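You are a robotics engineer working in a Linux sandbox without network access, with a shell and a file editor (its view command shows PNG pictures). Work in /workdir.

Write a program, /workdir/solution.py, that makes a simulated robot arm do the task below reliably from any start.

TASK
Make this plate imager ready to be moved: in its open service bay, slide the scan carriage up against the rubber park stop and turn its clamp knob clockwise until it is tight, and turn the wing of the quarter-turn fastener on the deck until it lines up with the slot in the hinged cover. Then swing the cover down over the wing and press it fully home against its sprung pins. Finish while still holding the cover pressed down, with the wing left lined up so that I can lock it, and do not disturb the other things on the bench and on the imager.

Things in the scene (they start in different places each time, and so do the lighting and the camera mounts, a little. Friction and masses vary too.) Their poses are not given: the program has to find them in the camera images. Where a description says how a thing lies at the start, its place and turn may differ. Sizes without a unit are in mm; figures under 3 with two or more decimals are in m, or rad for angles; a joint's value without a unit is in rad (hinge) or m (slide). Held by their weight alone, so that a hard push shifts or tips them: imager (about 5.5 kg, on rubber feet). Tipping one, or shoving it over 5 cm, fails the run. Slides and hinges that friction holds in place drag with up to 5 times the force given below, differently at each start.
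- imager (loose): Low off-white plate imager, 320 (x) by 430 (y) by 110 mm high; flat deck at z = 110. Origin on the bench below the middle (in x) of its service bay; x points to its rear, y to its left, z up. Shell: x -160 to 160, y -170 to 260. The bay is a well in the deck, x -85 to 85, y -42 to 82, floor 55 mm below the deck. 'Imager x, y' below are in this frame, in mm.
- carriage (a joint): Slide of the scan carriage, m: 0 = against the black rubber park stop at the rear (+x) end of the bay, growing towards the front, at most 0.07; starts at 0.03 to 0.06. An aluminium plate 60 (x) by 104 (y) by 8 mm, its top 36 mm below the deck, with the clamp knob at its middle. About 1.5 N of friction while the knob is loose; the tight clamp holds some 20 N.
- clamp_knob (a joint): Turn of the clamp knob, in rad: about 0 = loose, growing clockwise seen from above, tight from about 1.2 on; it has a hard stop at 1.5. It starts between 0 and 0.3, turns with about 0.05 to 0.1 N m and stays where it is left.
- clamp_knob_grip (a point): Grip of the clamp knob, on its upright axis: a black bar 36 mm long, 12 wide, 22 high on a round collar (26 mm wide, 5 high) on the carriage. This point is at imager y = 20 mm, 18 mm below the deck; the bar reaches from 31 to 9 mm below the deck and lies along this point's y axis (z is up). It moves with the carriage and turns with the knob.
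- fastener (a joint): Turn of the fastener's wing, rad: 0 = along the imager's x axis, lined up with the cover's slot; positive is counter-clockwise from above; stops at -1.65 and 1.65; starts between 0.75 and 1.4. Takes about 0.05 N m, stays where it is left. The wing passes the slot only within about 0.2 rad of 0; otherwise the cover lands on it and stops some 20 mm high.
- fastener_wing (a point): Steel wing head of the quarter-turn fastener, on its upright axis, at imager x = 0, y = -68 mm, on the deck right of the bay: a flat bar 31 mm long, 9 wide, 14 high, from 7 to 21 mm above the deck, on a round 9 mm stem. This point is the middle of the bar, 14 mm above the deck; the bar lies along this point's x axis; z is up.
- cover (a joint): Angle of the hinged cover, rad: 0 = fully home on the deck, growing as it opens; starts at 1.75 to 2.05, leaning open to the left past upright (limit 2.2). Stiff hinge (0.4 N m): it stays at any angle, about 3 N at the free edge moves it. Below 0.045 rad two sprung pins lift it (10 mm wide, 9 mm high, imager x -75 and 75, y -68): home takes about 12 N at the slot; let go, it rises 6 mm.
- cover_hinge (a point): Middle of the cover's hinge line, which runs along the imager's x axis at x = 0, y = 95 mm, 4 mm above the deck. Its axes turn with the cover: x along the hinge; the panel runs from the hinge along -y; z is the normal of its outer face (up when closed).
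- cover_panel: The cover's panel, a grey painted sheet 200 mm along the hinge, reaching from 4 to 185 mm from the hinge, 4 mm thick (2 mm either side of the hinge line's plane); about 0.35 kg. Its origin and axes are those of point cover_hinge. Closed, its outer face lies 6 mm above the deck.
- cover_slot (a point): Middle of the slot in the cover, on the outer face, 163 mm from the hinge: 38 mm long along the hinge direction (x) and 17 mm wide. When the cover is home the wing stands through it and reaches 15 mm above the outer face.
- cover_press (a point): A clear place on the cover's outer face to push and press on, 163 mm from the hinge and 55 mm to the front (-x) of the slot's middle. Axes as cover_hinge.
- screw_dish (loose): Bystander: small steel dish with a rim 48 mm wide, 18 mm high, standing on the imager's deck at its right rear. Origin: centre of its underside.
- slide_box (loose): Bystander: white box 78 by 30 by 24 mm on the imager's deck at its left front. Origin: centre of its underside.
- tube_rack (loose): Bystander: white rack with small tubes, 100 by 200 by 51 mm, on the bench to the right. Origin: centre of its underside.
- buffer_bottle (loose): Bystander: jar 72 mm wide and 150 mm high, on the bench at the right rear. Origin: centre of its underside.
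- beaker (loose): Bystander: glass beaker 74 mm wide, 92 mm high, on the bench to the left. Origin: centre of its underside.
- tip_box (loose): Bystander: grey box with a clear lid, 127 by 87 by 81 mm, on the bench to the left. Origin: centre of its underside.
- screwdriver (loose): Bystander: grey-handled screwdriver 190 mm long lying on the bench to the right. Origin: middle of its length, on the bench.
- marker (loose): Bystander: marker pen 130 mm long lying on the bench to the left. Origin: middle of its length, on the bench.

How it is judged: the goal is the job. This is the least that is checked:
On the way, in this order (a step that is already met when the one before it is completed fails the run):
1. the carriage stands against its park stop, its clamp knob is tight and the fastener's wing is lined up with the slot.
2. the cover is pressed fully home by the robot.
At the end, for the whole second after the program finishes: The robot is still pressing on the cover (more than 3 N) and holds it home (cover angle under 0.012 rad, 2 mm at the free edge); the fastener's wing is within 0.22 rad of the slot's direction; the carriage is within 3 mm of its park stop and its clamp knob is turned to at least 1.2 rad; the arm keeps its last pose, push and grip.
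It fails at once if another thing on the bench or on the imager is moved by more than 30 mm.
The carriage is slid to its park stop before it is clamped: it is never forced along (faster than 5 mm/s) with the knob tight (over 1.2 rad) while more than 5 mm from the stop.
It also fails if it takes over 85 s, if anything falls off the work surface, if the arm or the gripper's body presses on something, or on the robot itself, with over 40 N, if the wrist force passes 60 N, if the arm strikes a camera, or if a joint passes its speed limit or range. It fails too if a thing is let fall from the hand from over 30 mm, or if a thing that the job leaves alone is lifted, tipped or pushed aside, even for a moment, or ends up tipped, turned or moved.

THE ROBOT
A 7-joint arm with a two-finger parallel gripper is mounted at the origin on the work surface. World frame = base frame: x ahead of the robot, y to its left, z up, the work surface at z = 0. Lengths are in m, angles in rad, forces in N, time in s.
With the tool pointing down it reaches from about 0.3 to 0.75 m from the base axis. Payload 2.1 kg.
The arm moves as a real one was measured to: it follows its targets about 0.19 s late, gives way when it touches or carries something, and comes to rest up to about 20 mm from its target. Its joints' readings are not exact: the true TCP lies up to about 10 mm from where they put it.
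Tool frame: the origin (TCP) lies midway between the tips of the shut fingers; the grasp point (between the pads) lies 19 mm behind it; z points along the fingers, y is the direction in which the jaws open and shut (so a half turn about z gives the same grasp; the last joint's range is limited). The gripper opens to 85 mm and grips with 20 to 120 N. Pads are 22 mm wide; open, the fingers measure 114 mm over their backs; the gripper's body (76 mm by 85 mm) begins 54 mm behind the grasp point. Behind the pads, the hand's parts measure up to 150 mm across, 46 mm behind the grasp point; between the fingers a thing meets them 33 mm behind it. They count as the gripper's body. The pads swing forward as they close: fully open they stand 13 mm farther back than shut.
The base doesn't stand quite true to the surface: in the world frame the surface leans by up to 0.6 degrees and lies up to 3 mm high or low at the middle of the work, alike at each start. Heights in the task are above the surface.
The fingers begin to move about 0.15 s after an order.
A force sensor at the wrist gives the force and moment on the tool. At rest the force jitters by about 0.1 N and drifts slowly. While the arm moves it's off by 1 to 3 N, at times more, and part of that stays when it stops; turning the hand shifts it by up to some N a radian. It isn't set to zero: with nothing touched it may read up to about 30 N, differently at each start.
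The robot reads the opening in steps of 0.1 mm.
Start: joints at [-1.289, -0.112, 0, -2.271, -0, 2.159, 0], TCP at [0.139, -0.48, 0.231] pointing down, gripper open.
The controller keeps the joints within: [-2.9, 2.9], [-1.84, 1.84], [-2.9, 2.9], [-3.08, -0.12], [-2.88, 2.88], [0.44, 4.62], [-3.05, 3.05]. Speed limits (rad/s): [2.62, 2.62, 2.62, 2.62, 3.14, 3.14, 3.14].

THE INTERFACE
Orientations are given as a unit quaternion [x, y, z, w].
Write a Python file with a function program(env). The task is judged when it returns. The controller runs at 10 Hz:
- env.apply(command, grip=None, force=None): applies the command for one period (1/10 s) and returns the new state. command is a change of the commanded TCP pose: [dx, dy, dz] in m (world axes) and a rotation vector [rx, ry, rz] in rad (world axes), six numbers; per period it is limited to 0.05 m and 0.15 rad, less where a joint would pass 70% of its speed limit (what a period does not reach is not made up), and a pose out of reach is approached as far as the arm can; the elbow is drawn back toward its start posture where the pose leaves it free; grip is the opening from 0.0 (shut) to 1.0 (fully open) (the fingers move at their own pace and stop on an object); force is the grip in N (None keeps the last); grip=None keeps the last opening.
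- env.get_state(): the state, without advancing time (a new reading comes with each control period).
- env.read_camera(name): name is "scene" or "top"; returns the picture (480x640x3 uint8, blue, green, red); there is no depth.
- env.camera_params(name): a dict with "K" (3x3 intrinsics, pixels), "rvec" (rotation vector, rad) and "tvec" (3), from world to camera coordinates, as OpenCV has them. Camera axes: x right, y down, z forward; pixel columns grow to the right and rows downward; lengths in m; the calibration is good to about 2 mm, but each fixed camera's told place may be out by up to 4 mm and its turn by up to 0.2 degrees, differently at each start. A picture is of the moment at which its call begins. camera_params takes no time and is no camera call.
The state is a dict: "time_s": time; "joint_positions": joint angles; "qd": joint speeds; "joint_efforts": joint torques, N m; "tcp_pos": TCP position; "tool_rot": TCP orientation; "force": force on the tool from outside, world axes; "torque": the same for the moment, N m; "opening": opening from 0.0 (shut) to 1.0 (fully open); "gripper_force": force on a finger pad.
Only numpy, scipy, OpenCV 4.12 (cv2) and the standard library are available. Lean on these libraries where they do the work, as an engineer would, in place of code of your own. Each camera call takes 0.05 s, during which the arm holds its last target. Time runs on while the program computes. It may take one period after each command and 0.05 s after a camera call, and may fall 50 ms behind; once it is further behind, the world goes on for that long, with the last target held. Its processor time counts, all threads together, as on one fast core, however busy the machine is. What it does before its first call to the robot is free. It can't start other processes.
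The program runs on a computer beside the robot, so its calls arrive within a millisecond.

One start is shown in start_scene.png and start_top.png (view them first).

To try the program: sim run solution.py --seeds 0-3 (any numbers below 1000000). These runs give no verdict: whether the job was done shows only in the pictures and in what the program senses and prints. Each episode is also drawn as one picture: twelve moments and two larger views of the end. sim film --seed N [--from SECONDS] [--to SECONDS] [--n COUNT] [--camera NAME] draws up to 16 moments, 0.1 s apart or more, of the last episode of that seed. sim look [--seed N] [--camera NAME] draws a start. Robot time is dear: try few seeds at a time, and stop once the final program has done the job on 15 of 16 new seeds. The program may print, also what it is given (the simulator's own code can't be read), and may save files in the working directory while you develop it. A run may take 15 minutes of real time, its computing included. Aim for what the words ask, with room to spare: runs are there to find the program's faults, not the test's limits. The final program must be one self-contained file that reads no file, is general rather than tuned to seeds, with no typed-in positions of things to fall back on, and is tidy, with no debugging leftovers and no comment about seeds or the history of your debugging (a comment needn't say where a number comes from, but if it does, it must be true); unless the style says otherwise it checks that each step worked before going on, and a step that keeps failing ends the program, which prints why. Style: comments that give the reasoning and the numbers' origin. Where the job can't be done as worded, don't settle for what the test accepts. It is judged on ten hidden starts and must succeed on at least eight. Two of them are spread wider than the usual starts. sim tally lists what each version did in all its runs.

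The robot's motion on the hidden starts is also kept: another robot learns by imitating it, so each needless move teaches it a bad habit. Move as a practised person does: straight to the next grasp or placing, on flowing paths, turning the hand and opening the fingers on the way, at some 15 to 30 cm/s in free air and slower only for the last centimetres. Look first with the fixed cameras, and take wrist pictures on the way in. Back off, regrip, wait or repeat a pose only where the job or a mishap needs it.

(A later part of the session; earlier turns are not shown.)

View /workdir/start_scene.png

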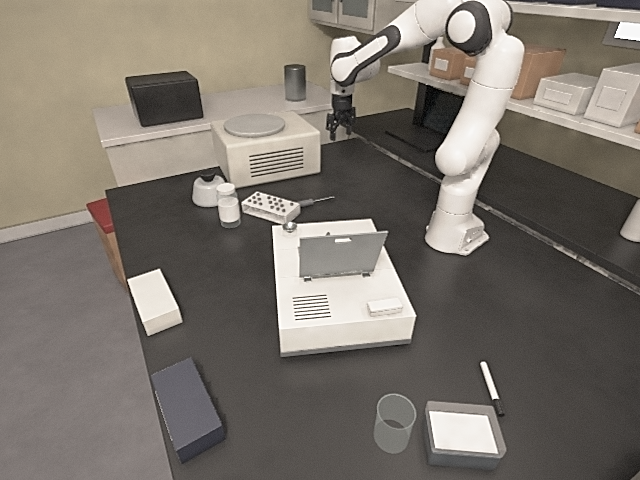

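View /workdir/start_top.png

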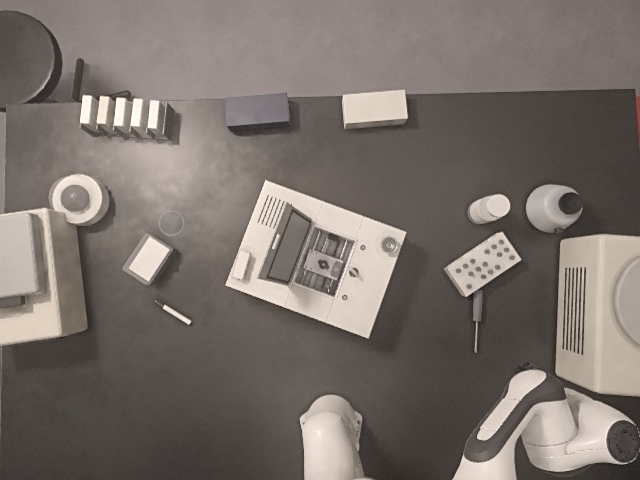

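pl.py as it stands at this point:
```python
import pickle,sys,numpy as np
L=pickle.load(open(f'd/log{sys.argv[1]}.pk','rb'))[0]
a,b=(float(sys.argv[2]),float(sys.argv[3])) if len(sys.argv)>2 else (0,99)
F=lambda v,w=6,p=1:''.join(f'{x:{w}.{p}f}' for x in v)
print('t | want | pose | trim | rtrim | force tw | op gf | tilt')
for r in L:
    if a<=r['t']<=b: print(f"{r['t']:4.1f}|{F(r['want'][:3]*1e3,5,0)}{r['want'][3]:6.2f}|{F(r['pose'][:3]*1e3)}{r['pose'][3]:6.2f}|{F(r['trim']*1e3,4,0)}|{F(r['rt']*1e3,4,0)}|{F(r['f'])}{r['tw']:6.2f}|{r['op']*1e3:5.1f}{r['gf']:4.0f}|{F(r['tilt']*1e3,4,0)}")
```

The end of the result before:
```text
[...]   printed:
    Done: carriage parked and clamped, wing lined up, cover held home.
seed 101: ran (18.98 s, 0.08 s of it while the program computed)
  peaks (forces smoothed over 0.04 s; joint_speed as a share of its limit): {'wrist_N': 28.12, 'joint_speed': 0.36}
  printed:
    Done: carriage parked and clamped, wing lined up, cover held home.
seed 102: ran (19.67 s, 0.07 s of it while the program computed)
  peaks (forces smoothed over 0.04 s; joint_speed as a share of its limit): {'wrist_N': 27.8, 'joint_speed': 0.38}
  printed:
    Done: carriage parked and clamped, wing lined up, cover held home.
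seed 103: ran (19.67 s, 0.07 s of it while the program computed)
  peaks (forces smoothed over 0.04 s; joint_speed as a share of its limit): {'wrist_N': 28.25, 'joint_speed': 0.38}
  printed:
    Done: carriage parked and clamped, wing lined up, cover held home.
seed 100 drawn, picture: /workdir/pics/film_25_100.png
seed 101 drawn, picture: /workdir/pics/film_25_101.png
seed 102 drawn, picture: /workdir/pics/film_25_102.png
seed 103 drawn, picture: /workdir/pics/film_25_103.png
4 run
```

```bash
cd /workdir; sim run solution.py --seeds 104-109 | grep -v -e drawn -e printed; sim run solution.py --seeds 110-115 | grep -v -e drawn -e printed; sim tally | tail -8
python3 - <<'E'
import cv2,glob,numpy as np
T=[]
for s in range(100,116):
    im=cv2.imread(glob.glob(f'pics/film_*_{s}.png')[0])[675:,600:][130:400,130:480]
    im=cv2.resize(im,None,fx=1.4,fy=1.4,interpolation=cv2.INTER_CUBIC);cv2.putText(im,str(s),(5,20),0,.7,(0,255,255),2);T.append(im)
cv2.imwrite('t.png',np.vstack([np.hstack(T[i:i+4]) for i in range(0,16,4)]))
E
```

View /workdir/t.png

```text
seed 104: ran (19.77 s, 0.07 s of it while the program computed)
  peaks (forces smoothed over 0.04 s; joint_speed as a share of its limit): {'wrist_N': 28.82, 'joint_speed': 0.38}
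    Done: carriage parked and clamped, wing lined up, cover held home.
seed 105: ran (19.18 s, 0.08 s of it while the program computed)
  peaks (forces smoothed over 0.04 s; joint_speed as a share of its limit): {'wrist_N': 28.61, 'joint_speed': 0.38}
    Done: carriage parked and clamped, wing lined up, cover held home.
seed 106: ran (20.18 s, 0.08 s of it while the program computed)
  peaks (forces smoothed over 0.04 s; joint_speed as a share of its limit): {'wrist_N': 28.52, 'joint_speed': 0.39}
    Done: carriage parked and clamped, wing lined up, cover held home.
seed 107: ran (19.87 s, 0.07 s of it while the program computed)
  peaks (forces smoothed over 0.04 s; joint_speed as a share of its limit): {'wrist_N': 28.56, 'joint_speed': 0.36}
    Done: carriage parked and clamped, wing lined up, cover held home.
seed 108: ran (19.27 s, 0.07 s of it while the program computed)
  peaks (forces smoothed over 0.04 s; joint_speed as a share of its limit): {'wrist_N': 31.62, 'joint_speed': 0.39}
    Done: carriage parked and clamped, wing lined up, cover held home.
seed 109: ran (19.17 s, 0.07 s of it while the program computed)
  peaks (forces smoothed over 0.04 s; joint_speed as a share of its limit): {'wrist_N': 31.01, 'joint_speed': 0.39}
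    Done: carriage parked and clamped, wing lined up, cover held home.
6 run
seed 110: ran (20.18 s, 0.08 s of it while the program computed)
  peaks (forces smoothed over 0.04 s; joint_speed as a share of its limit): {'wrist_N': 27.93, 'joint_speed': 0.39}
    Done: carriage parked and clamped, wing lined up, cover held home.
seed 111: ran (20.27 s, 0.07 s of it while the program computed)
  peaks (forces smoothed over 0.04 s; joint_speed as a share of its limit): {'wrist_N': 28.34, 'joint_speed': 0.38}
    Done: carriage parked and clamped, wing lined up, cover held home.
seed 112: ran (19.57 s, 0.07 s of it while the program computed)
  peaks (forces smoothed over 0.04 s; joint_speed as a share of its limit): {'wrist_N': 29.06, 'joint_speed': 0.38}
    Done: carriage parked and clamped, wing lined up, cover held home.
seed 113: ran (19.98 s, 0.08 s of it while the program computed)
  peaks (forces smoothed over 0.04 s; joint_speed as a share of its limit): {'wrist_N': 28.54, 'joint_speed': 0.37}
    Done: carriage parked and clamped, wing lined up, cover held home.
seed 114: ran (19.98 s, 0.08 s of it while the program computed)
  peaks (forces smoothed over 0.04 s; joint_speed as a share of its limit): {'wrist_N': 28.14, 'joint_speed': 0.37}
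    Done: carriage parked and clamped, wing lined up, cover held home.
seed 115: ran (20.48 s, 0.08 s of it while the program computed)
  peaks (forces smoothed over 0.04 s; joint_speed as a share of its limit): {'wrist_N': 28.68, 'joint_speed': 0.38}
    Done: carriage parked and clamped, wing lined up, cover held home.
6 run
version 3, ident.py: 1 runs, on seeds 3; peak wrist force 1 N, highest fall 0 mm, largest shift of a thing to be left alone 0 mm
version 4, dev.py: 1 runs, on seeds 3; peak wrist force 30 N, highest fall 0 mm, largest shift of a thing to be left alone 0 mm
version 5, dev.py: 5 runs, on seeds 2,4,6,8-9; peak wrist force 32 N, highest fall 0 mm, largest shift of a thing to be left alone 1 mm
version 6, fa.py: 1 runs, on seeds 6; peak wrist force 29 N, highest fall 0 mm, largest shift of a thing to be left alone 0 mm
version 7, fb.py: 1 runs, on seeds 0; peak wrist force 34 N, highest fall 0 mm, largest shift of a thing to be left alone 0 mm
version 8, fa.py: 1 runs, on seeds 5; peak wrist force 28 N, highest fall 0 mm, largest shift of a thing to be left alone 0 mm
version 9, fa.py: 1 runs, on seeds 7; peak wrist force 28 N, highest fall 0 mm, largest shift of a thing to be left alone 0 mm
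version 10, solution.py as it stands: 16 runs, on seeds 100-115; peak wrist force 32 N, highest fall 0 mm, largest shift of a thing to be left alone 4 mm
```

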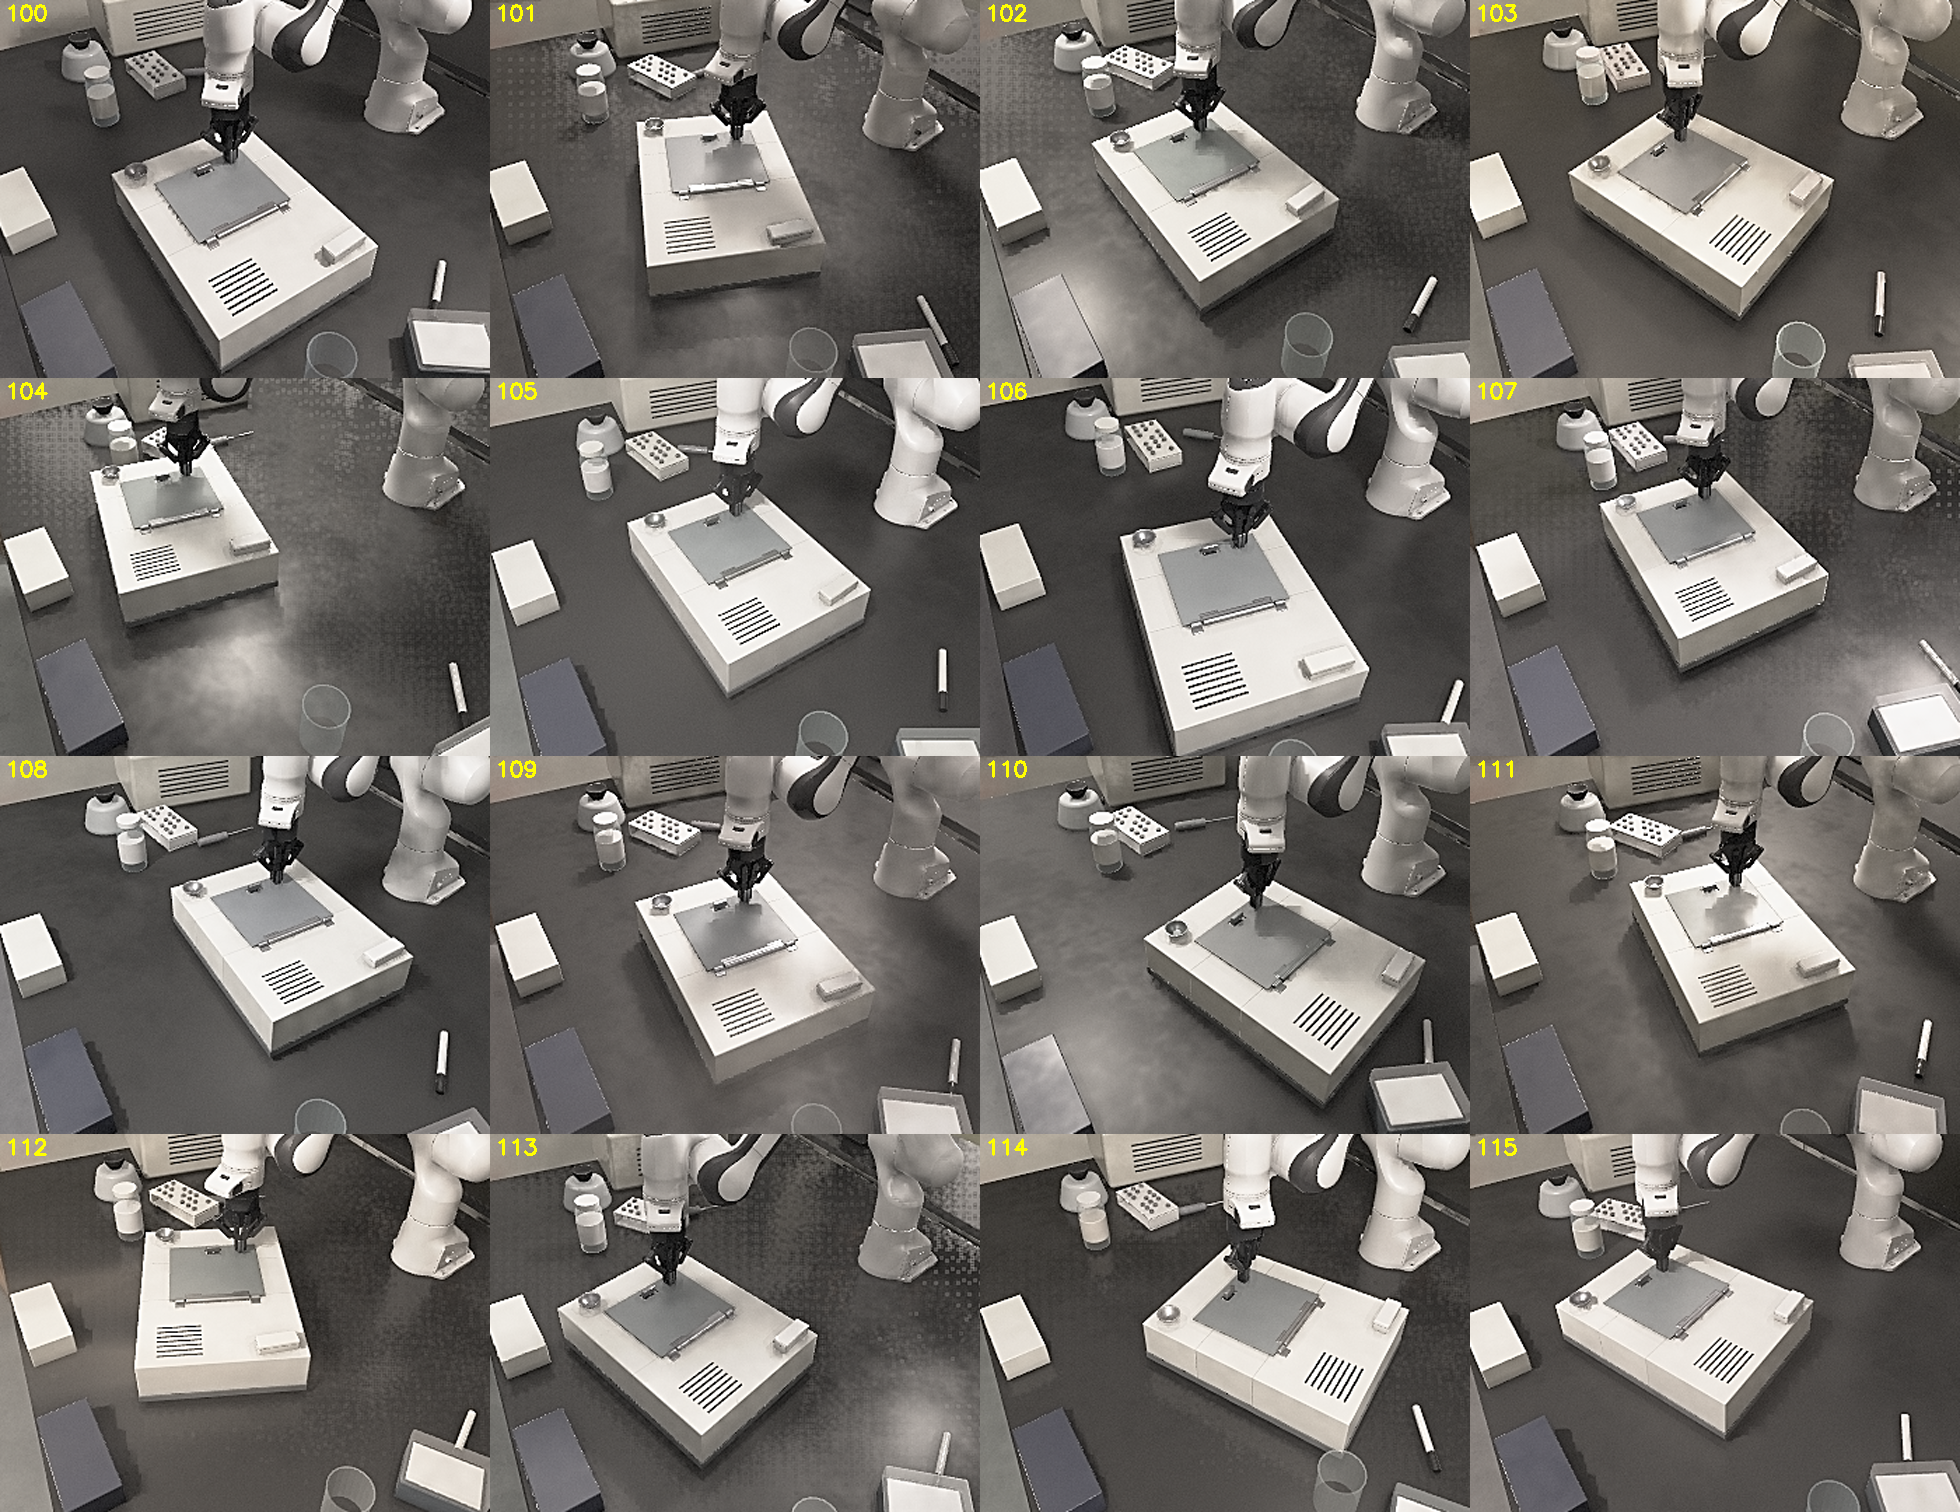

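```bash
cd /workdir; for s in $(seq 100 115); do sim film --seed $s --n 2 --camera top; done > o.txt; cat o.txt | head -3; python3 - <<'E'
import cv2,numpy as np
fs=[l.split()[-1] for l in open('o.txt')]
print(cv2.imread(fs[0]).shape)
E
```

```text
picture: /workdir/pics/part_1_100.png
picture: /workdir/pics/part_2_101.png
picture: /workdir/pics/part_3_102.png
(450, 1200, 3)
```

```bash
cd /workdir; python3 - <<'E'
import cv2,numpy as np
fs=[l.split()[-1] for l in open('o.txt')]
T=[]
for s,f in enumerate(fs):
    im=cv2.imread(f,0);a,b=im[:,:600],im[:,600:]
    d=np.clip(128+2*(b.astype(int)-a),0,255).astype(np.uint8)[110:360,50:550].copy();cv2.putText(d,str(100+s),(5,20),0,.7,255,2);T.append(d)
cv2.imwrite('t.png',np.vstack([np.hstack(T[i:i+4]) for i in range(0,16,4)]))
E
```

View /workdir/t.png

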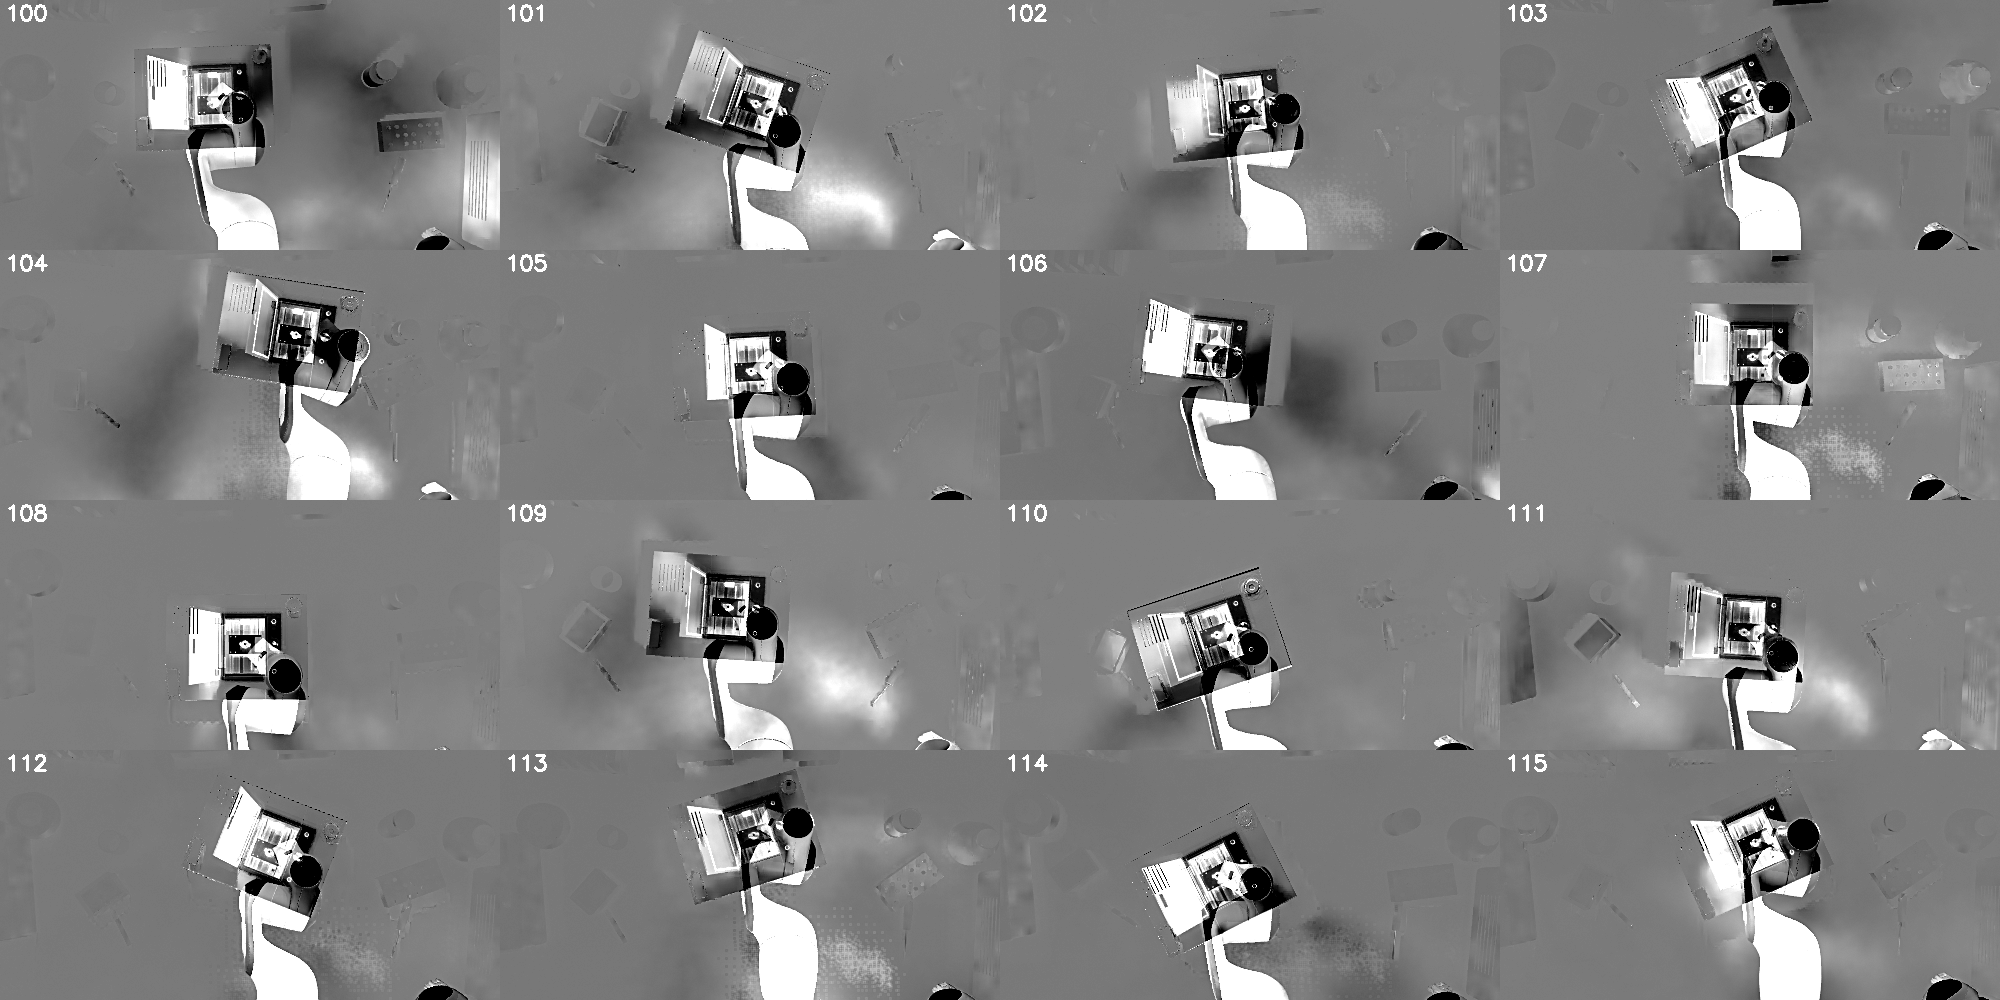

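```bash
cd /workdir; sim run dev.py --seeds 110 | tee o2.txt; k=$(awk '/key/{print $2}' o2.txt)
for w in "0 4" "4 7.5" "7.5 10" "10 13.2" "13.2 15.8" "15.8 17.3" "17.3 18.5" "18.5 20.2"; do set -- $w; sim film --seed 110 --from $1 --to $2 --n 2 --camera top; done > o.txt
python3 - <<'E'
import cv2,numpy as np
fs=[l.split()[-1] for l in open('o.txt')]
T=[]
for s,f in enumerate(fs):
    im=cv2.imread(f,0);a,b=im[:,:600],im[:,600:]
    d=np.clip(128+2*(b.astype(int)-a),0,255).astype(np.uint8)[150:350,150:380].copy();T.append(cv2.resize(d,None,fx=2,fy=2))
cv2.imwrite('t.png',np.vstack([np.hstack(T[i:i+4]) for i in range(0,8,4)]))
E
python3 pl.py $k 4 99 | cut -c1-140
```

View /workdir/t.png

```text
seed 110: ran (20.52 s, 0.07 s of it while the program computed)
  peaks (forces smoothed over 0.04 s; joint_speed as a share of its limit): {'wrist_N': 27.98, 'joint_speed': 0.39}
  printed:
    key 430725
    seen 0.479 0.126 0.32 wing 1.35 knob 0.003 0.05 cover 1.95
    touch_deck     t=4.9 tip [  4.6 -70.5  -2. ] turn 1.361 tw -0.00 op 50.0 F [-2.3 -0.1  6.7] off [0. 0. 3.]
    grip           t=5.5 tip [  9.7 -71.1   2.9] turn 1.355 tw -0.00 op 7.3 F [ 5.3 -0.8 -4.1] off [0. 0. 3.]
    line_up_wing   t=7.3 tip [  3.5 -68.    2.9] turn 0.004 tw -0.18 op 7.3 F [ 0.3 -0.3  0.5] off [ 9.1 -6.4  3. ]
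    grip           t=9.9 tip [  4.2  22.  -24.5] turn 1.532 tw -0.06 op 10.1 F [ 0.1 -0.2 -2.3] off [ 9.1 -6.4  3. ]
    slide_to_stop  t=11.3 tip [ 40.7  21.2 -24.2] turn 1.522 tw 0.07 op 10.1 F [-14.8   0.3   3.3] off [ 9.1 -6.4  3. ]
    tighten_knob   t=13.3 tip [ 41.8  19.9 -24. ] turn 0.037 tw 0.25 op 10.1 F [-5.7 -0.8  0.2] off [ 9.1 -6.4  3. ]
    press_home     t=19.1 tip [-58.9 -66.6   6.4] turn 1.571 tw 0.10 op -0.0 F [-3.7  0.7 27.3] off [ 9.1 -6.4  3. ]
    Done: carriage parked and clamped, wing lined up, cover held home.
seed 110 drawn, picture: /workdir/pics/film_38_110.png
1 run
t | want | pose | trim | rtrim | force tw | op gf | tilt
 4.1|    0  -68   20  1.35|  -4.2 -71.9  33.4  1.32|  11  -5  -1|  -8  -8  22|  -1.9   5.0  -0.6  0.25| 50.0   0|  -6   3
 4.2|    0  -68   20  1.35|   0.2 -68.3  23.9  1.34|  11  -5  -5|  -9 -10  25|   0.8   0.5   1.2  0.01| 50.0   0|  -8   4
 4.3|    0  -68   20  1.35|   2.0 -66.8  16.4  1.35|  11  -5  -9| -10 -12  28|  -0.1  -0.9  -0.5  0.00| 50.0   0| -10   5
 4.4|    0  -68   20  1.35|   2.7 -67.2  11.7  1.35|  10  -5 -13| -11 -14  28|  -0.8  -0.1   0.8  0.02| 50.0   0| -10   6
 4.5|    0  -68   20  1.35|   3.4 -68.8   9.0  1.36|  10  -5 -17| -13 -17  27|  -0.0   0.0   0.7  0.01| 50.0   0|  -8   5
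 4.6|    0  -68   20  1.35|   4.3 -70.3   6.9  1.36|   9  -5 -21| -14 -19  25|   0.2  -0.3   0.5  0.00| 50.0   0|  -5   4
 4.7|    0  -68   20  1.35|   4.8 -70.9   4.2  1.36|   8  -4 -24| -15 -20  23|   0.1  -0.1   0.1 -0.00| 50.0   0|  -3   3
 4.8|    0  -68   20  1.35|   4.7 -70.5   1.0  1.36|   7  -4 -28| -15 -21  21|  -7.2   0.2  15.6 -0.02| 50.0   9|   1   1
 4.9|    0  -68   20  1.35|   4.6 -70.5   1.0  1.36|   5  -3 -27| -16 -20  19|  -2.3  -0.1   6.7 -0.00| 50.0   6|   2  -1
 5.0|    0  -68    7  1.35|   4.5 -70.5   1.1  1.36|   0   0   5|   0   1  -0|   0.0  -0.4   1.6 -0.02| 50.0   3|   4  -2
 5.1|    0  -68    7  1.35|   4.4 -70.4   1.5  1.36|   0   0   5|   1   1  -0|   2.4  -0.6  -4.7  0.01| 50.0   0|   3  -2
 5.2|    0  -68    7  1.35|   4.0 -70.2   2.3  1.36|   0   0   5|   1   2  -0|  -0.2   0.3  -0.2 -0.00| 44.1   0|   2  -2
 5.3|    0  -68    7  1.35|   4.4 -70.2   3.9  1.36|  -0   0   6|   2   3  -3|  -0.1   0.2   0.3 -0.00| 29.4   0|   4  -2
 5.4|    0  -68    7  1.35|   8.2 -70.8   5.5  1.36|  -0   0   7|   2   4  -5|  13.1  -2.7 -11.3 -0.05| 14.5   7|  12  -3
 5.5|    0  -68    7  1.35|   9.7 -71.1   5.9  1.36|   5  -1   7|   3   7  -7|   5.3  -0.8  -4.1 -0.00|  7.3  70|  12  -2
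 5.6|    0  -68    7  1.33|   9.8 -71.1   5.9  1.36|   8  -2   5|   3  10  -8|   4.2  -0.5  -5.3 -0.01|  7.3  70|  12  -2
 5.7|    0  -68    7  1.29|   9.8 -71.2   5.9  1.35|  10  -2   2|   4  13  -9|   3.5  -0.0  -3.5  0.07|  7.3  70|  12  -2
 5.8|    0  -68    7  1.21|   9.9 -71.2   5.8  1.33|  12  -2   1|   4  16 -10|   1.8  -0.2  -2.0  0.08|  7.3  70|   9  -2
 5.9|    0  -68    7  1.10|  10.1 -71.3   5.8  1.28|  13  -2  -0|   5  18  -9|   0.3   0.2   0.3  0.08|  7.3  71|   5  -2
 6.0|    0  -68    7  0.98|  10.3 -71.3   5.8  1.20|  13  -2  -0|   5  20  -7|   0.1   0.8  -0.1  0.06|  7.3  71|   1  -2
 6.1|    0  -68    7  0.86|  10.6 -71.5   5.8  1.10|  13  -1  -0|   6  20  -4|  -0.0   0.8   0.1  0.03|  7.3  71|  -1  -2
 6.2|    0  -68    7  0.74|  11.0 -71.7   5.8  0.98|  13  -1  -0|   6  20  -2|   0.8   0.4  -0.5  0.02|  7.3  71|  -2  -3
 6.3|    0  -68    7  0.61|  11.3 -71.9   5.8  0.87|  13  -1  -0|   7  19  -3|   1.5  -0.1  -0.5  0.00|  7.3  71|  -1  -4
 6.4|    0  -68    7  0.49|  11.5 -72.1   5.8  0.75|  14  -1  -1|   8  19  -5|  -0.0  -1.2   0.4 -0.02|  7.3  71|  -1  -4
 6.5|    0  -68    7  0.37|  11.8 -72.4   5.8  0.62|  14  -1  -0|   9  19  -8|   2.0  -0.3   0.9 -0.04|  7.3  71|  -1  -4
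 6.6|    0  -68    7  0.25|  12.0 -72.8   5.8  0.50|  15  -2   0|  10  18 -10|   2.4  -2.0  -1.3 -0.07|  7.3  71|  -1  -3
 6.7|    0  -68    7  0.14|  12.3 -73.2   5.8  0.38|  16  -3  -1|  11  18 -12|   1.4  -1.3  -0.9 -0.09|  7.3  71|  -0  -3
 6.8|    0  -68    7  0.06|  12.4 -73.5   5.8  0.26|  17  -3  -1|  11  18 -14|   0.4  -0.6   0.3 -0.12|  7.3  71|  -0  -2
 6.9|    0  -68    7  0.02|  12.5 -73.9   5.8  0.16|  17  -3  -1|  12  18 -17|   0.0  -0.7   1.3 -0.14|  7.3  71|  -0  -2
 7.0|    0  -68    7  0.00|  12.6 -74.1   5.8  0.09|  17  -4  -0|  12  18 -22|   0.1  -0.5   1.2 -0.15|  7.3  71|  -0  -1
 7.1|    0  -68    7  0.00|  12.6 -74.3   5.8  0.04|  17  -4   0|  13  18 -28|   0.7  -0.5  -0.1 -0.16|  7.3  71|  -1  -0
 7.2|    0  -68    7  0.00|  12.6 -74.4   5.8  0.02|  18  -4   0|  13  18 -34|   0.8  -0.4   0.2 -0.17|  7.3  71|  -1   1
 7.3|   13  -74    6  0.02|  12.6 -74.4   5.8  0.00|   0   0   0|  -0  -0   0|   0.3  -0.3   0.5 -0.18|  7.3  71|  -1   1
 7.4|   13  -74    8  0.02|  12.4 -74.3   5.5  0.00|  -0   0   0|  -1  -0   3|   2.0  -0.8  -0.6 -0.27| 13.2   0|  -2   2
 7.5|   13  -74   15  0.03|  12.4 -74.0   5.5  0.00|   0   0   0|  -1  -1   6|   2.6  -0.9  -0.3 -0.26| 27.9   0|  -2   2
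 7.6|   13  -71   24  0.07|  12.7 -73.4   5.7  0.01|   0  -0   0|  -1  -1   9|   2.3  -1.1   0.3 -0.26| 42.9   0|  -1   1
 7.7|   13  -67   32  0.15|  14.1 -72.7   8.3  0.04|   0  -0   1|  -2  -2  10|   2.4  -1.4  -0.4 -0.26| 49.9   0|   4   0
 7.8|   13  -60   38  0.26|  15.3 -71.2  14.4  0.09|  -0  -1   3|  -2  -1   8|   1.9  -1.0  -0.3 -0.24| 50.0   0|   7  -1
 7.9|   12  -54   41  0.37|  15.5 -68.1  23.4  0.17|  -1  -1   5|  -2   1   3|   3.7  -0.5  -0.3 -0.23| 50.0   0|   7  -1
 8.0|   12  -47   43  0.48|  15.1 -62.9  33.7  0.26|  -2  -0   7|  -1   3  -1|   2.9  -0.8   0.8 -0.21| 50.0   0|   7  -1
 8.1|   12  -41   44  0.59|  14.4 -55.9  42.7  0.37|  -2   1   8|  -1   5  -3|   2.2  -0.5   1.5 -0.20| 50.0   0|   7  -1
 8.2|   12  -34   45  0.70|  14.4 -47.8  48.7  0.47|  -3   1   8|  -1   6  -3|   2.8  -0.2   1.0 -0.17| 50.0   0|   8  -2
 8.3|   12  -28   45  0.82|  15.0 -39.8  50.6  0.59|  -3   1   6|  -0   8  -2|   1.2   0.4   0.6 -0.15| 50.0   0|   8  -2
 8.4|   12  -21   44  0.93|  14.6 -32.7  49.5  0.70|  -4   1   5|   0  10  -0|   1.1   0.6  -0.2 -0.13| 50.0   0|   5  -1
 8.5|   12  -14   42  1.04|  12.6 -26.6  47.1  0.81|  -5   1   4|   0  11   1|  -0.9   2.8  -0.2 -0.10| 50.0   0|  -1  -0
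 8.6|   12   -8   39  1.15|  10.4 -21.0  44.7  0.92|  -5   0   3|   0  11   3|   0.2   0.1   0.2 -0.08| 50.0   0|  -6   0
 8.7|   12   -2   34  1.26|   8.8 -15.3  42.9  1.04|  -4   0   3|   0  10   4|   0.3  -0.9   0.1 -0.06| 50.0   0| -11   1
 8.8|   12    4   26  1.36|   7.8  -8.9  41.1  1.15|  -3   1   3|   0   7   5|   0.0   0.3  -0.3 -0.03| 50.0   0| -15   1
 8.9|   12    9   16  1.44|   6.8  -1.8  37.8  1.26|  -2   1   2|  -0   3   6|   0.2  -0.9  -0.5 -0.02| 50.0   0| -21   2
 9.0|   12   12    3  1.49|   7.5   5.0  31.4  1.35|  -1   1   2|  -1  -2   7|  -0.4   0.9  -0.3  0.00| 50.0   0| -20   3
 9.1|   12   13   -8  1.52|   9.0  10.4  20.8  1.42|   0   1   0|  -1  -7  11|  -1.5  -0.0  -0.4  0.01| 50.0   0| -15   4
 9.2|   12   14  -16  1.52|  10.1  13.6   6.8  1.47|   1   0  -1|  -2 -11  16|  -0.6   0.2   0.3  0.02| 50.0   0| -11   6
 9.3|   12   14  -18  1.52|  10.3  14.8  -7.5  1.50|   2   0  -2|  -4 -13  22|  -0.8   0.4  -0.5  0.02| 50.0   0| -10   8
 9.4|   12   14  -18  1.52|  10.2  15.0 -18.4  1.51|   2  -0  -2|  -6 -16  27|  -0.9  -0.2   0.0  0.03| 50.0   0| -11   8
 9.5|   12   14  -18  1.52|  10.4  15.0 -23.7  1.52|   3  -1  -1|  -8 -19  29|  -0.1   0.2  -0.9  0.02| 50.0   0| -12   8
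 9.6|   12   14  -18  1.52|  10.8  14.8 -24.1  1.53|   3  -1   0| -10 -22  29|  -0.4  -0.1   0.8  0.01| 44.1   0| -11   6
 9.7|   12   14  -18  1.52|  11.4  15.0 -23.4  1.53|   2  -1   2| -11 -25  28|  -0.5   0.1   1.0  0.01| 29.4   0|  -9   5
 9.8|   12   14  -18  1.52|  12.2  15.5 -22.0  1.53|   2  -1   3| -13 -27  26|   5.5   0.3  -5.3 -0.08| 14.4   3|  -6   4
 9.9|   12   14  -18  1.52|  13.3  15.6 -21.5  1.53|   5  -1   4| -14 -28  23|   0.1  -0.2  -2.3 -0.06| 10.1  69|  -1   3
10.0|   12   14  -18  1.52|  13.3  15.6 -21.5  1.53|  10  -1   3| -14 -28  20|  -0.2  -0.2  -1.5 -0.05| 10.1  69|  -1   3
10.1|   12   14  -18  1.52|  13.3  15.6 -21.5  1.53|  16  -1   2| -15 -29  17|  -1.0   0.0  -0.7 -0.05| 10.1  69|  -1   2
10.2|   12   14  -18  1.52|  13.4  15.5 -21.4  1.53|  21  -1   2| -16 -29  14|  -2.7  -0.1  -1.5 -0.05| 10.1  69|  -1   1
10.3|   12   14  -18  1.52|  13.7  15.5 -21.4  1.53|  27  -1   1| -16 -29  11|  -6.7   0.1   1.5 -0.04| 10.1  70|  -1   1
10.4|   12   14  -18  1.52|  14.4  15.5 -21.4  1.53|  32  -1   2| -16 -30   7|  -7.9  -0.0   1.4 -0.03| 10.1  70|  -0   0
10.5|   12   14  -18  1.52|  17.2  15.5 -21.3  1.53|  37  -1   2| -16 -30   4|  -8.1  -0.1   0.8 -0.03| 10.1  70|   2   0
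10.6|   12   14  -18  1.52|  21.7  15.4 -21.3  1.53|  42  -1   3| -16 -29   0|  -7.7  -0.2   1.1 -0.04| 10.1  70|   4   0
10.7|   12   14  -18  1.52|  26.5  15.3 -21.3  1.53|  47  -1   3| -16 -28  -3|  -7.1   0.0   1.1 -0.01| 10.1  70|   4   0
10.8|   12   14  -18  1.52|  31.6  15.2 -21.3  1.53|  53  -1   4| -16 -27  -6|  -7.4  -0.8  -0.0  0.03| 10.1  69|   3   1
10.9|   12   14  -18  1.52|  36.7  15.1 -21.2  1.53|  58  -1   4| -16 -27  -9|  -7.7   0.3   0.3  0.06| 10.1  69|   2   1
11.0|   12   14  -18  1.52|  42.1  15.0 -21.3  1.53|  63  -1   4| -17 -26 -12|  -7.2   0.1   0.5  0.06| 10.1  69|   1   1
11.1|   12   14  -18  1.52|  47.5  14.9 -21.2  1.53|  69  -1   4| -17 -26 -14|  -6.7  -0.1   0.4  0.06| 10.1  69|   0   1
11.2|   12   14  -18  1.52|  49.6  14.9 -21.2  1.52|  74  -1   5| -17 -26 -16| -11.3   0.1   0.3  0.07| 10.1  70| -10   1
11.3|   12   14  -18  1.52|  49.8  14.8 -21.2  1.52|  78  -1   5| -17 -28 -16| -14.8   0.3   3.3  0.07| 10.1  70| -21   1
11.4|   12   14  -18  1.51|  49.9  14.8 -21.2  1.52|  73  -1   6| -17 -34 -17| -16.1   0.4   3.6  0.07| 10.1  70| -29   1
11.5|   12   14  -18  1.46|  49.8  14.8 -21.2  1.51|  67  -1   8| -18 -41 -17| -15.9   0.5   3.4  0.06| 10.1  70| -30   0
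11.6|   12   14  -18  1.39|  49.9  14.8 -21.2  1.49|  62  -0  10| -18 -48 -15| -15.4   0.6   3.2  0.06| 10.1  70| -30  -1
11.7|   12   14  -18  1.29|  49.7  14.8 -21.2  1.44|  57  -0  11| -17 -56 -11| -11.2   0.1   0.3  0.04| 10.1  70| -30  -3
11.8|   12   14  -18  1.18|  49.8  14.8 -21.2  1.37|  54  -0  12| -17 -63  -5|  -8.6   0.4   0.0  0.03| 10.1  70| -26  -5
11.9|   12   14  -18  1.06|  49.8  14.8 -21.2  1.28|  52   0  12| -15 -70  -0|  -7.3   1.0  -0.6  0.00| 10.1  70| -15  -8
12.0|   12   14  -18  0.95|  49.9  14.8 -21.2  1.18|  51   1  11| -13 -73   3|  -6.7   1.1  -1.2 -0.01| 10.1  69|  -3 -11
12.1|   12   14  -18  0.83|  49.9  14.8 -21.1  1.07|  50   1  11| -10 -74   2|  -4.9   0.8   0.0 -0.03| 10.1  69|   7 -12
12.2|   12   14  -18  0.71|  50.1  14.7 -21.1  0.96|  50   1  11|  -7 -72  -0|  -4.8   1.5  -0.9 -0.05| 10.1  69|  13 -12
12.3|   12   14  -18  0.60|  50.2  14.7 -21.1  0.84|  50   2  10|  -4 -69  -3|  -2.5  -0.6  -0.8 -0.07| 10.1  69|  16 -10
12.4|   12   14  -18  0.48|  50.3  14.5 -21.0  0.72|  51   2  10|  -2 -65  -7|  -0.9  -0.1  -4.0 -0.09| 10.1  69|  16  -8
12.5|   12   14  -18  0.36|  50.4  14.4 -21.0  0.61|  53   2   8|   0 -61 -10|  -0.1  -0.6  -6.6 -0.11| 10.1  69|  17  -6
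12.6|   12   14  -18  0.25|  50.5  14.2 -21.0  0.49|  56   2   5|   2 -57 -12|  -0.2  -0.5  -3.7 -0.12| 10.1  69|  17  -5
12.7|   12   14  -18  0.16|  50.5  14.1 -21.1  0.37|  58   1   3|   3 -53 -14|  -0.6   0.0  -2.8 -0.13| 10.1  69|  17  -3
12.8|   12   14  -18  0.10|  50.7  13.9 -21.1  0.27|  60   1   1|   4 -48 -16|  -2.3  -0.9  -0.2 -0.13| 10.1  70|  18  -1
12.9|   12   14  -18  0.07|  50.8  13.8 -21.1  0.18|  62   1   1|   4 -44 -20|  -4.9   0.0   1.9 -0.13| 10.1  70|  18  -1
13.0|   12   14  -18  0.05|  50.9  13.7 -21.0  0.13|  62   1   2|   4 -39 -25|  -5.6  -0.4   2.8 -0.13| 10.1  70|  18   0
13.1|   12   14  -18  0.03|  50.9  13.6 -21.0  0.09|  61   1   4|   4 -35 -31|  -5.5  -1.2   1.9 -0.12| 10.1  70|  17   1
13.2|   12   14  -18  0.02|  50.9  13.6 -21.0  0.06|  61   0   5|   4 -31 -36|  -5.7  -0.8   1.1 -0.12| 10.1  70|  15   1
13.3|   12   14  -18 -0.00|  50.9  13.5 -21.0  0.04|  61  -0   5|   4 -27 -37|  -5.7  -0.8   0.2  0.25| 10.1  70|  11   1
13.4|   51   14  -21  0.04|  50.8  13.5 -21.1  0.03|   0   0   0|  -0   3  -0|  -4.1  -1.2   0.8  0.47| 10.1  70|   8   1
13.5|   51   14  -17  0.04|  50.1  13.6 -21.6  0.03|   0  -0   0|  -0   5   3|   3.0  -1.2   0.9 -0.28| 16.0   0|   5   1
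13.6|   51   14  -11  0.05|  50.1  13.6 -21.6  0.03|   0  -0   0|  -1   6   5|   2.6  -0.8   0.7 -0.27| 29.5   0|   5   1
13.7|   50   14    1  0.07|  51.1  13.7 -20.8  0.03|   0  -0   0|  -1   7   8|   2.3  -1.0   0.5 -0.28| 30.0   0|   6   1
13.8|   48   16   16  0.12|  52.2  14.3 -17.2  0.04|   0  -0   1|  -1   9  10|   2.2  -0.7   0.2 -0.27| 30.0   0|   4   1
13.9|   46   18   32  0.19|  52.7  15.8  -8.2  0.08|  -0  -0   3|  -1  10  11|   2.3  -0.4  -0.0 -0.27| 30.0   0|  -1   1
14.0|   43   20   48  0.28|  52.4  18.1   7.3  0.13|  -1  -1   5|  -2   9   9|   2.7  -0.5   1.3 -0.26| 30.0   0|  -5   2
14.1|   40   22   62  0.37|  50.6  20.6  27.3  0.20|  -2  -1   7|  -2   8   6|   3.0  -1.2  -0.2 -0.20| 24.1   0|  -6   4
14.2|   37   25   76  0.46|  47.3  22.5  48.5  0.28|  -3  -2   9|  -3   7   3|   1.6  -1.1  -0.0 -0.13|  9.3   0|  -4   6
14.3|   33   27   88  0.56|  43.2  23.8  68.0  0.37|  -4  -3   8|  -5   6   2|   0.9  -0.2   0.9 -0.10|  0.0   0|  -1   7
14.4|   30   30  101  0.65|  39.4  25.2  83.9  0.46|  -5  -3   7|  -7   6   2|  -1.1   0.7   0.9 -0.06|  0.0   0|   2   8
14.5|   27   32  113  0.75|  35.9  27.1  95.6  0.55|  -6  -3   5|  -9   6   3|   0.8   0.2   2.0 -0.04|  0.0   0|   4   7
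14.6|   23   35  125  0.85|  32.4  29.7 104.1  0.65|  -6  -3   3| -10   7   4|   0.6   0.9   0.4 -0.01|  0.0   0|   2   7
14.7|   20   38  136  0.95|  28.5  32.5 111.6  0.75|  -7  -3   2| -12   8   5|   0.0   0.7  -0.9  0.02|  0.0   0|  -1   5
14.8|   16   42  148  1.05|  23.9  35.3 120.0  0.85|  -7  -3   3| -13   7   6|  -0.2  -0.2  -0.9  0.03|  0.0   0|  -5   4
14.9|   12   47  159  1.15|  18.6  38.0 130.5  0.95|  -8  -3   4| -15   6   7|  -0.4  -0.8  -0.3  0.05|  0.0   0|  -7   4
15.0|    7   54  171  1.24|  13.0  41.5 143.4  1.05|  -7  -3   5| -15   4   9|  -1.1   1.1  -1.0  0.05|  0.0   0|  -8   3
15.1|    3   61  181  1.34|   8.1  46.7 157.9  1.14|  -7  -3   6| -16   3  10|  -3.3  -0.8  -0.4  0.06|  0.0   0|  -6   3
15.2|   -3   72  192  1.42|   3.8  53.8 172.2  1.24|  -6  -3   7| -17   1  11|  -0.9   0.6   0.9  0.07|  0.0   0|  -3   3
15.3|   -9   85  200  1.50|  -0.3  62.8 184.4  1.33|  -5  -3   6| -18   0  12|  -0.7   0.9   0.5  0.08|  0.0   0|   1   3
15.4|  -15   99  206  1.54|  -4.8  73.8 193.5  1.41|  -4  -3   6| -18   1  13|  -0.5  -0.2   0.4  0.06|  0.0   0|   2   2
15.5|  -20  114  208  1.57|  -9.7  86.4 199.7  1.48|  -4  -4   5| -19   1  15|  -1.1  -1.0   1.3  0.06|  0.0   0|   2  -0
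15.6|  -26  133  209  1.57| -14.7 100.3 203.9  1.53|  -3  -4   5| -19   2  19|  -0.2   0.5   0.3  0.07|  0.0   0|   2  -4
15.7|  -33  154  207  1.57| -19.7 115.6 206.8  1.56|  -3  -5   6| -18   2  23|  -0.4   0.3   0.7  0.07|  0.0   0|   1  -8
15.8|  -39  172  203  1.57| -26.9 140.5 209.2  1.60|  -4  -5   6| -16   2  24|  -0.9   0.2  -0.2  0.08|  0.0   0|   2 -15
15.9|  -43  185  197  1.57| -31.1 155.1 209.1  1.61|  -3  -7   6| -12   3  17|  -1.5   1.2  -0.9  0.09|  0.0   0|   2 -17
16.0|  -45  191  189  1.57| -36.7 167.5 206.2  1.61|  -4  -7   5|  -8   3   8|  -1.0   0.3   0.5  0.09|  0.0   0|  -4 -18
16.1|  -46  193  180  1.57| -43.8 176.2 200.2  1.61|  -5  -6   5|  -3   2  -2|  -0.7   0.6   0.5  0.08|  0.0   0| -16 -19
16.2|  -46  191  167  1.57| -48.8 182.8 192.3  1.60|  -4  -4   4|   1  -2 -11|   0.2  -0.6   1.3  0.08|  0.0   0| -22 -17
16.3|  -46  185  159  1.57| -50.8 186.8 182.4  1.59|  -4  -2   3|   5  -7 -18|  -1.4   1.0   0.3  0.07|  0.0   0| -17 -13
16.4|  -46  175  154  1.57| -51.0 187.1 171.4  1.58|  -2  -0   2|   9 -12 -23|  -0.4   0.9   0.4  0.07|  0.0   0| -12 -10
16.5|  -46  161  153  1.57| -50.5 184.2 161.7  1.58|  -1   1   1|  11 -15 -26|  -0.8   0.9  -0.4  0.08|  0.0   0| -10  -7
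16.6|  -46  141  155  1.57| -49.4 176.4 154.9  1.56|   0   1   1|  13 -17 -27|  -1.4   0.9   0.4  0.08|  0.0   0| -10  -3
16.7|  -46  119  158  1.57| -47.1 166.3 152.7  1.55|   1   1   0|  14 -20 -24|  -4.7   7.2   5.8 -0.02| -0.0   4| -11   6
16.8|  -46   97  160  1.57| -44.7 154.1 155.1  1.54|   1  -1   1|  12 -22 -18|  -4.9   8.6   3.4  0.01| -0.0   3|  -8  13
16.9|  -46   75  159  1.57| -42.8 134.8 158.4  1.55|   1  -4   0|   9 -24 -11|  -3.7   6.5   3.3  0.02| -0.0   3|  -2  21
17.0|  -46   53  154  1.57| -42.1 107.9 160.5  1.55|   0  -8   0|   4 -25  -5|  -1.9   5.6   2.1  0.03| -0.0   3|   3  28
17.1|  -46   32  146  1.57| -43.0  76.6 158.9  1.55|  -1 -11   0|  -3 -24   1|   1.7   5.1  -2.2  0.04|  0.0   3|   4  30
17.2|  -46   13  136  1.57| -43.7  48.3 152.0  1.55|  -2 -11   0| -11 -23   6|   2.0   4.5  -2.2  0.04|  0.0   2|   5  29
17.3|  -46   -5  123  1.57| -45.2  26.6 144.1  1.56|  -2 -10   1| -18 -22  10|   0.4   4.4  -0.6  0.06|  0.0   2|   8  24
17.4|  -46  -21  108  1.57| -46.6  11.1 136.2  1.56|  -2  -8   1| -24 -20  14|   1.9   3.0  -0.3  0.07| -0.0   2|  12  17
17.5|  -46  -36   91  1.57| -46.9  -1.4 126.8  1.57|  -2  -8   1| -28 -17  16|   0.5   5.2   1.5  0.08| -0.0   2|  17   8
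17.6|  -46  -48   73  1.57| -47.1 -14.6 114.5  1.57|  -2  -9   0| -30 -13  17|   0.7   5.5   2.4  0.06| -0.0   2|  19   1
17.7|  -46  -57   53  1.57| -47.3 -28.9  97.7  1.57|  -2 -10  -1| -31  -8  17|   0.7   5.2   1.7  0.07| -0.0   2|  18  -2
17.8|  -46  -62   38  1.57| -47.7 -43.2  77.1  1.57|  -1 -12  -3| -30  -4  17|  -1.2   5.3   3.0  0.08| -0.0   2|  14  -4
17.9|  -46  -66   27  1.57| -48.4 -56.2  55.8  1.57|  -1 -13  -4| -29  -0  16|   0.1   2.8   1.4  0.06| -0.0   2|   6  -8
18.0|  -46  -68   20  1.57| -48.9 -65.8  37.5  1.57|  -0 -14  -5| -27   1  15|  -1.3   3.3   1.0  0.07| -0.0   2|  -4 -13
18.1|  -46  -68   20  1.57| -49.2 -71.2  24.0  1.58|  -1 -12 -10| -24   0  14|  -0.2   3.2   1.5  0.07| -0.0   1| -13 -17
18.2|  -46  -68   20  1.57| -49.3 -73.1  15.9  1.58|  -1 -10 -16| -20  -3  13|  -1.7   3.9   6.2  0.04| -0.0   3| -18 -19
18.3|  -46  -68   20  1.57| -49.2 -73.1  13.7  1.58|  -2  -8 -21| -15  -8  12|  -3.6   2.2   8.8  0.06| -0.0   4| -19 -20
18.4|  -46  -68   20  1.57| -49.3 -73.1  13.1  1.58|  -3  -7 -27| -10 -12  10|  -4.3   1.1  10.4  0.05| -0.0   5| -17 -18
18.5|  -46  -68   20  1.57| -49.3 -73.1  11.3  1.57|  -6  -7 -32|  -5 -17   9|  -4.3   1.0  12.1  0.06| -0.0   6|  -9 -14
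18.6|  -46  -68   20  1.57| -49.3 -73.2   9.6  1.57|  -8  -6 -38|  -2 -19   8|  -8.6   2.0  24.9  0.09| -0.0  13|   1 -10
18.7|  -46  -68   20  1.57| -49.4 -73.2   9.6  1.57| -12  -5 -40|   1 -19   7|  -6.3   1.7  22.1  0.09| -0.0  11|   8  -5
18.8|  -46  -68   20  1.57| -49.6 -73.1   9.5  1.57| -15  -4 -44|   2 -17   7|  -5.4   1.4  23.8  0.10| -0.0  12|  16  -2
18.9|  -46  -68   20  1.57| -49.7 -73.1   9.4  1.57| -18  -4 -47|   2 -13   6|  -5.1   0.7  25.2  0.10| -0.0  13|  25  -2
19.0|  -46  -68   20  1.57| -49.8 -73.0   9.4  1.57| -20  -3 -50|   3  -7   6|  -4.6   0.8  26.8  0.10| -0.0  13|  31  -2
19.1|  -46  -68   20  1.57| -49.8 -73.0   9.4  1.57| -23  -3 -51|   3   1   6|  -3.7   0.7  27.3  0.10| -0.0  14|  35  -3
```

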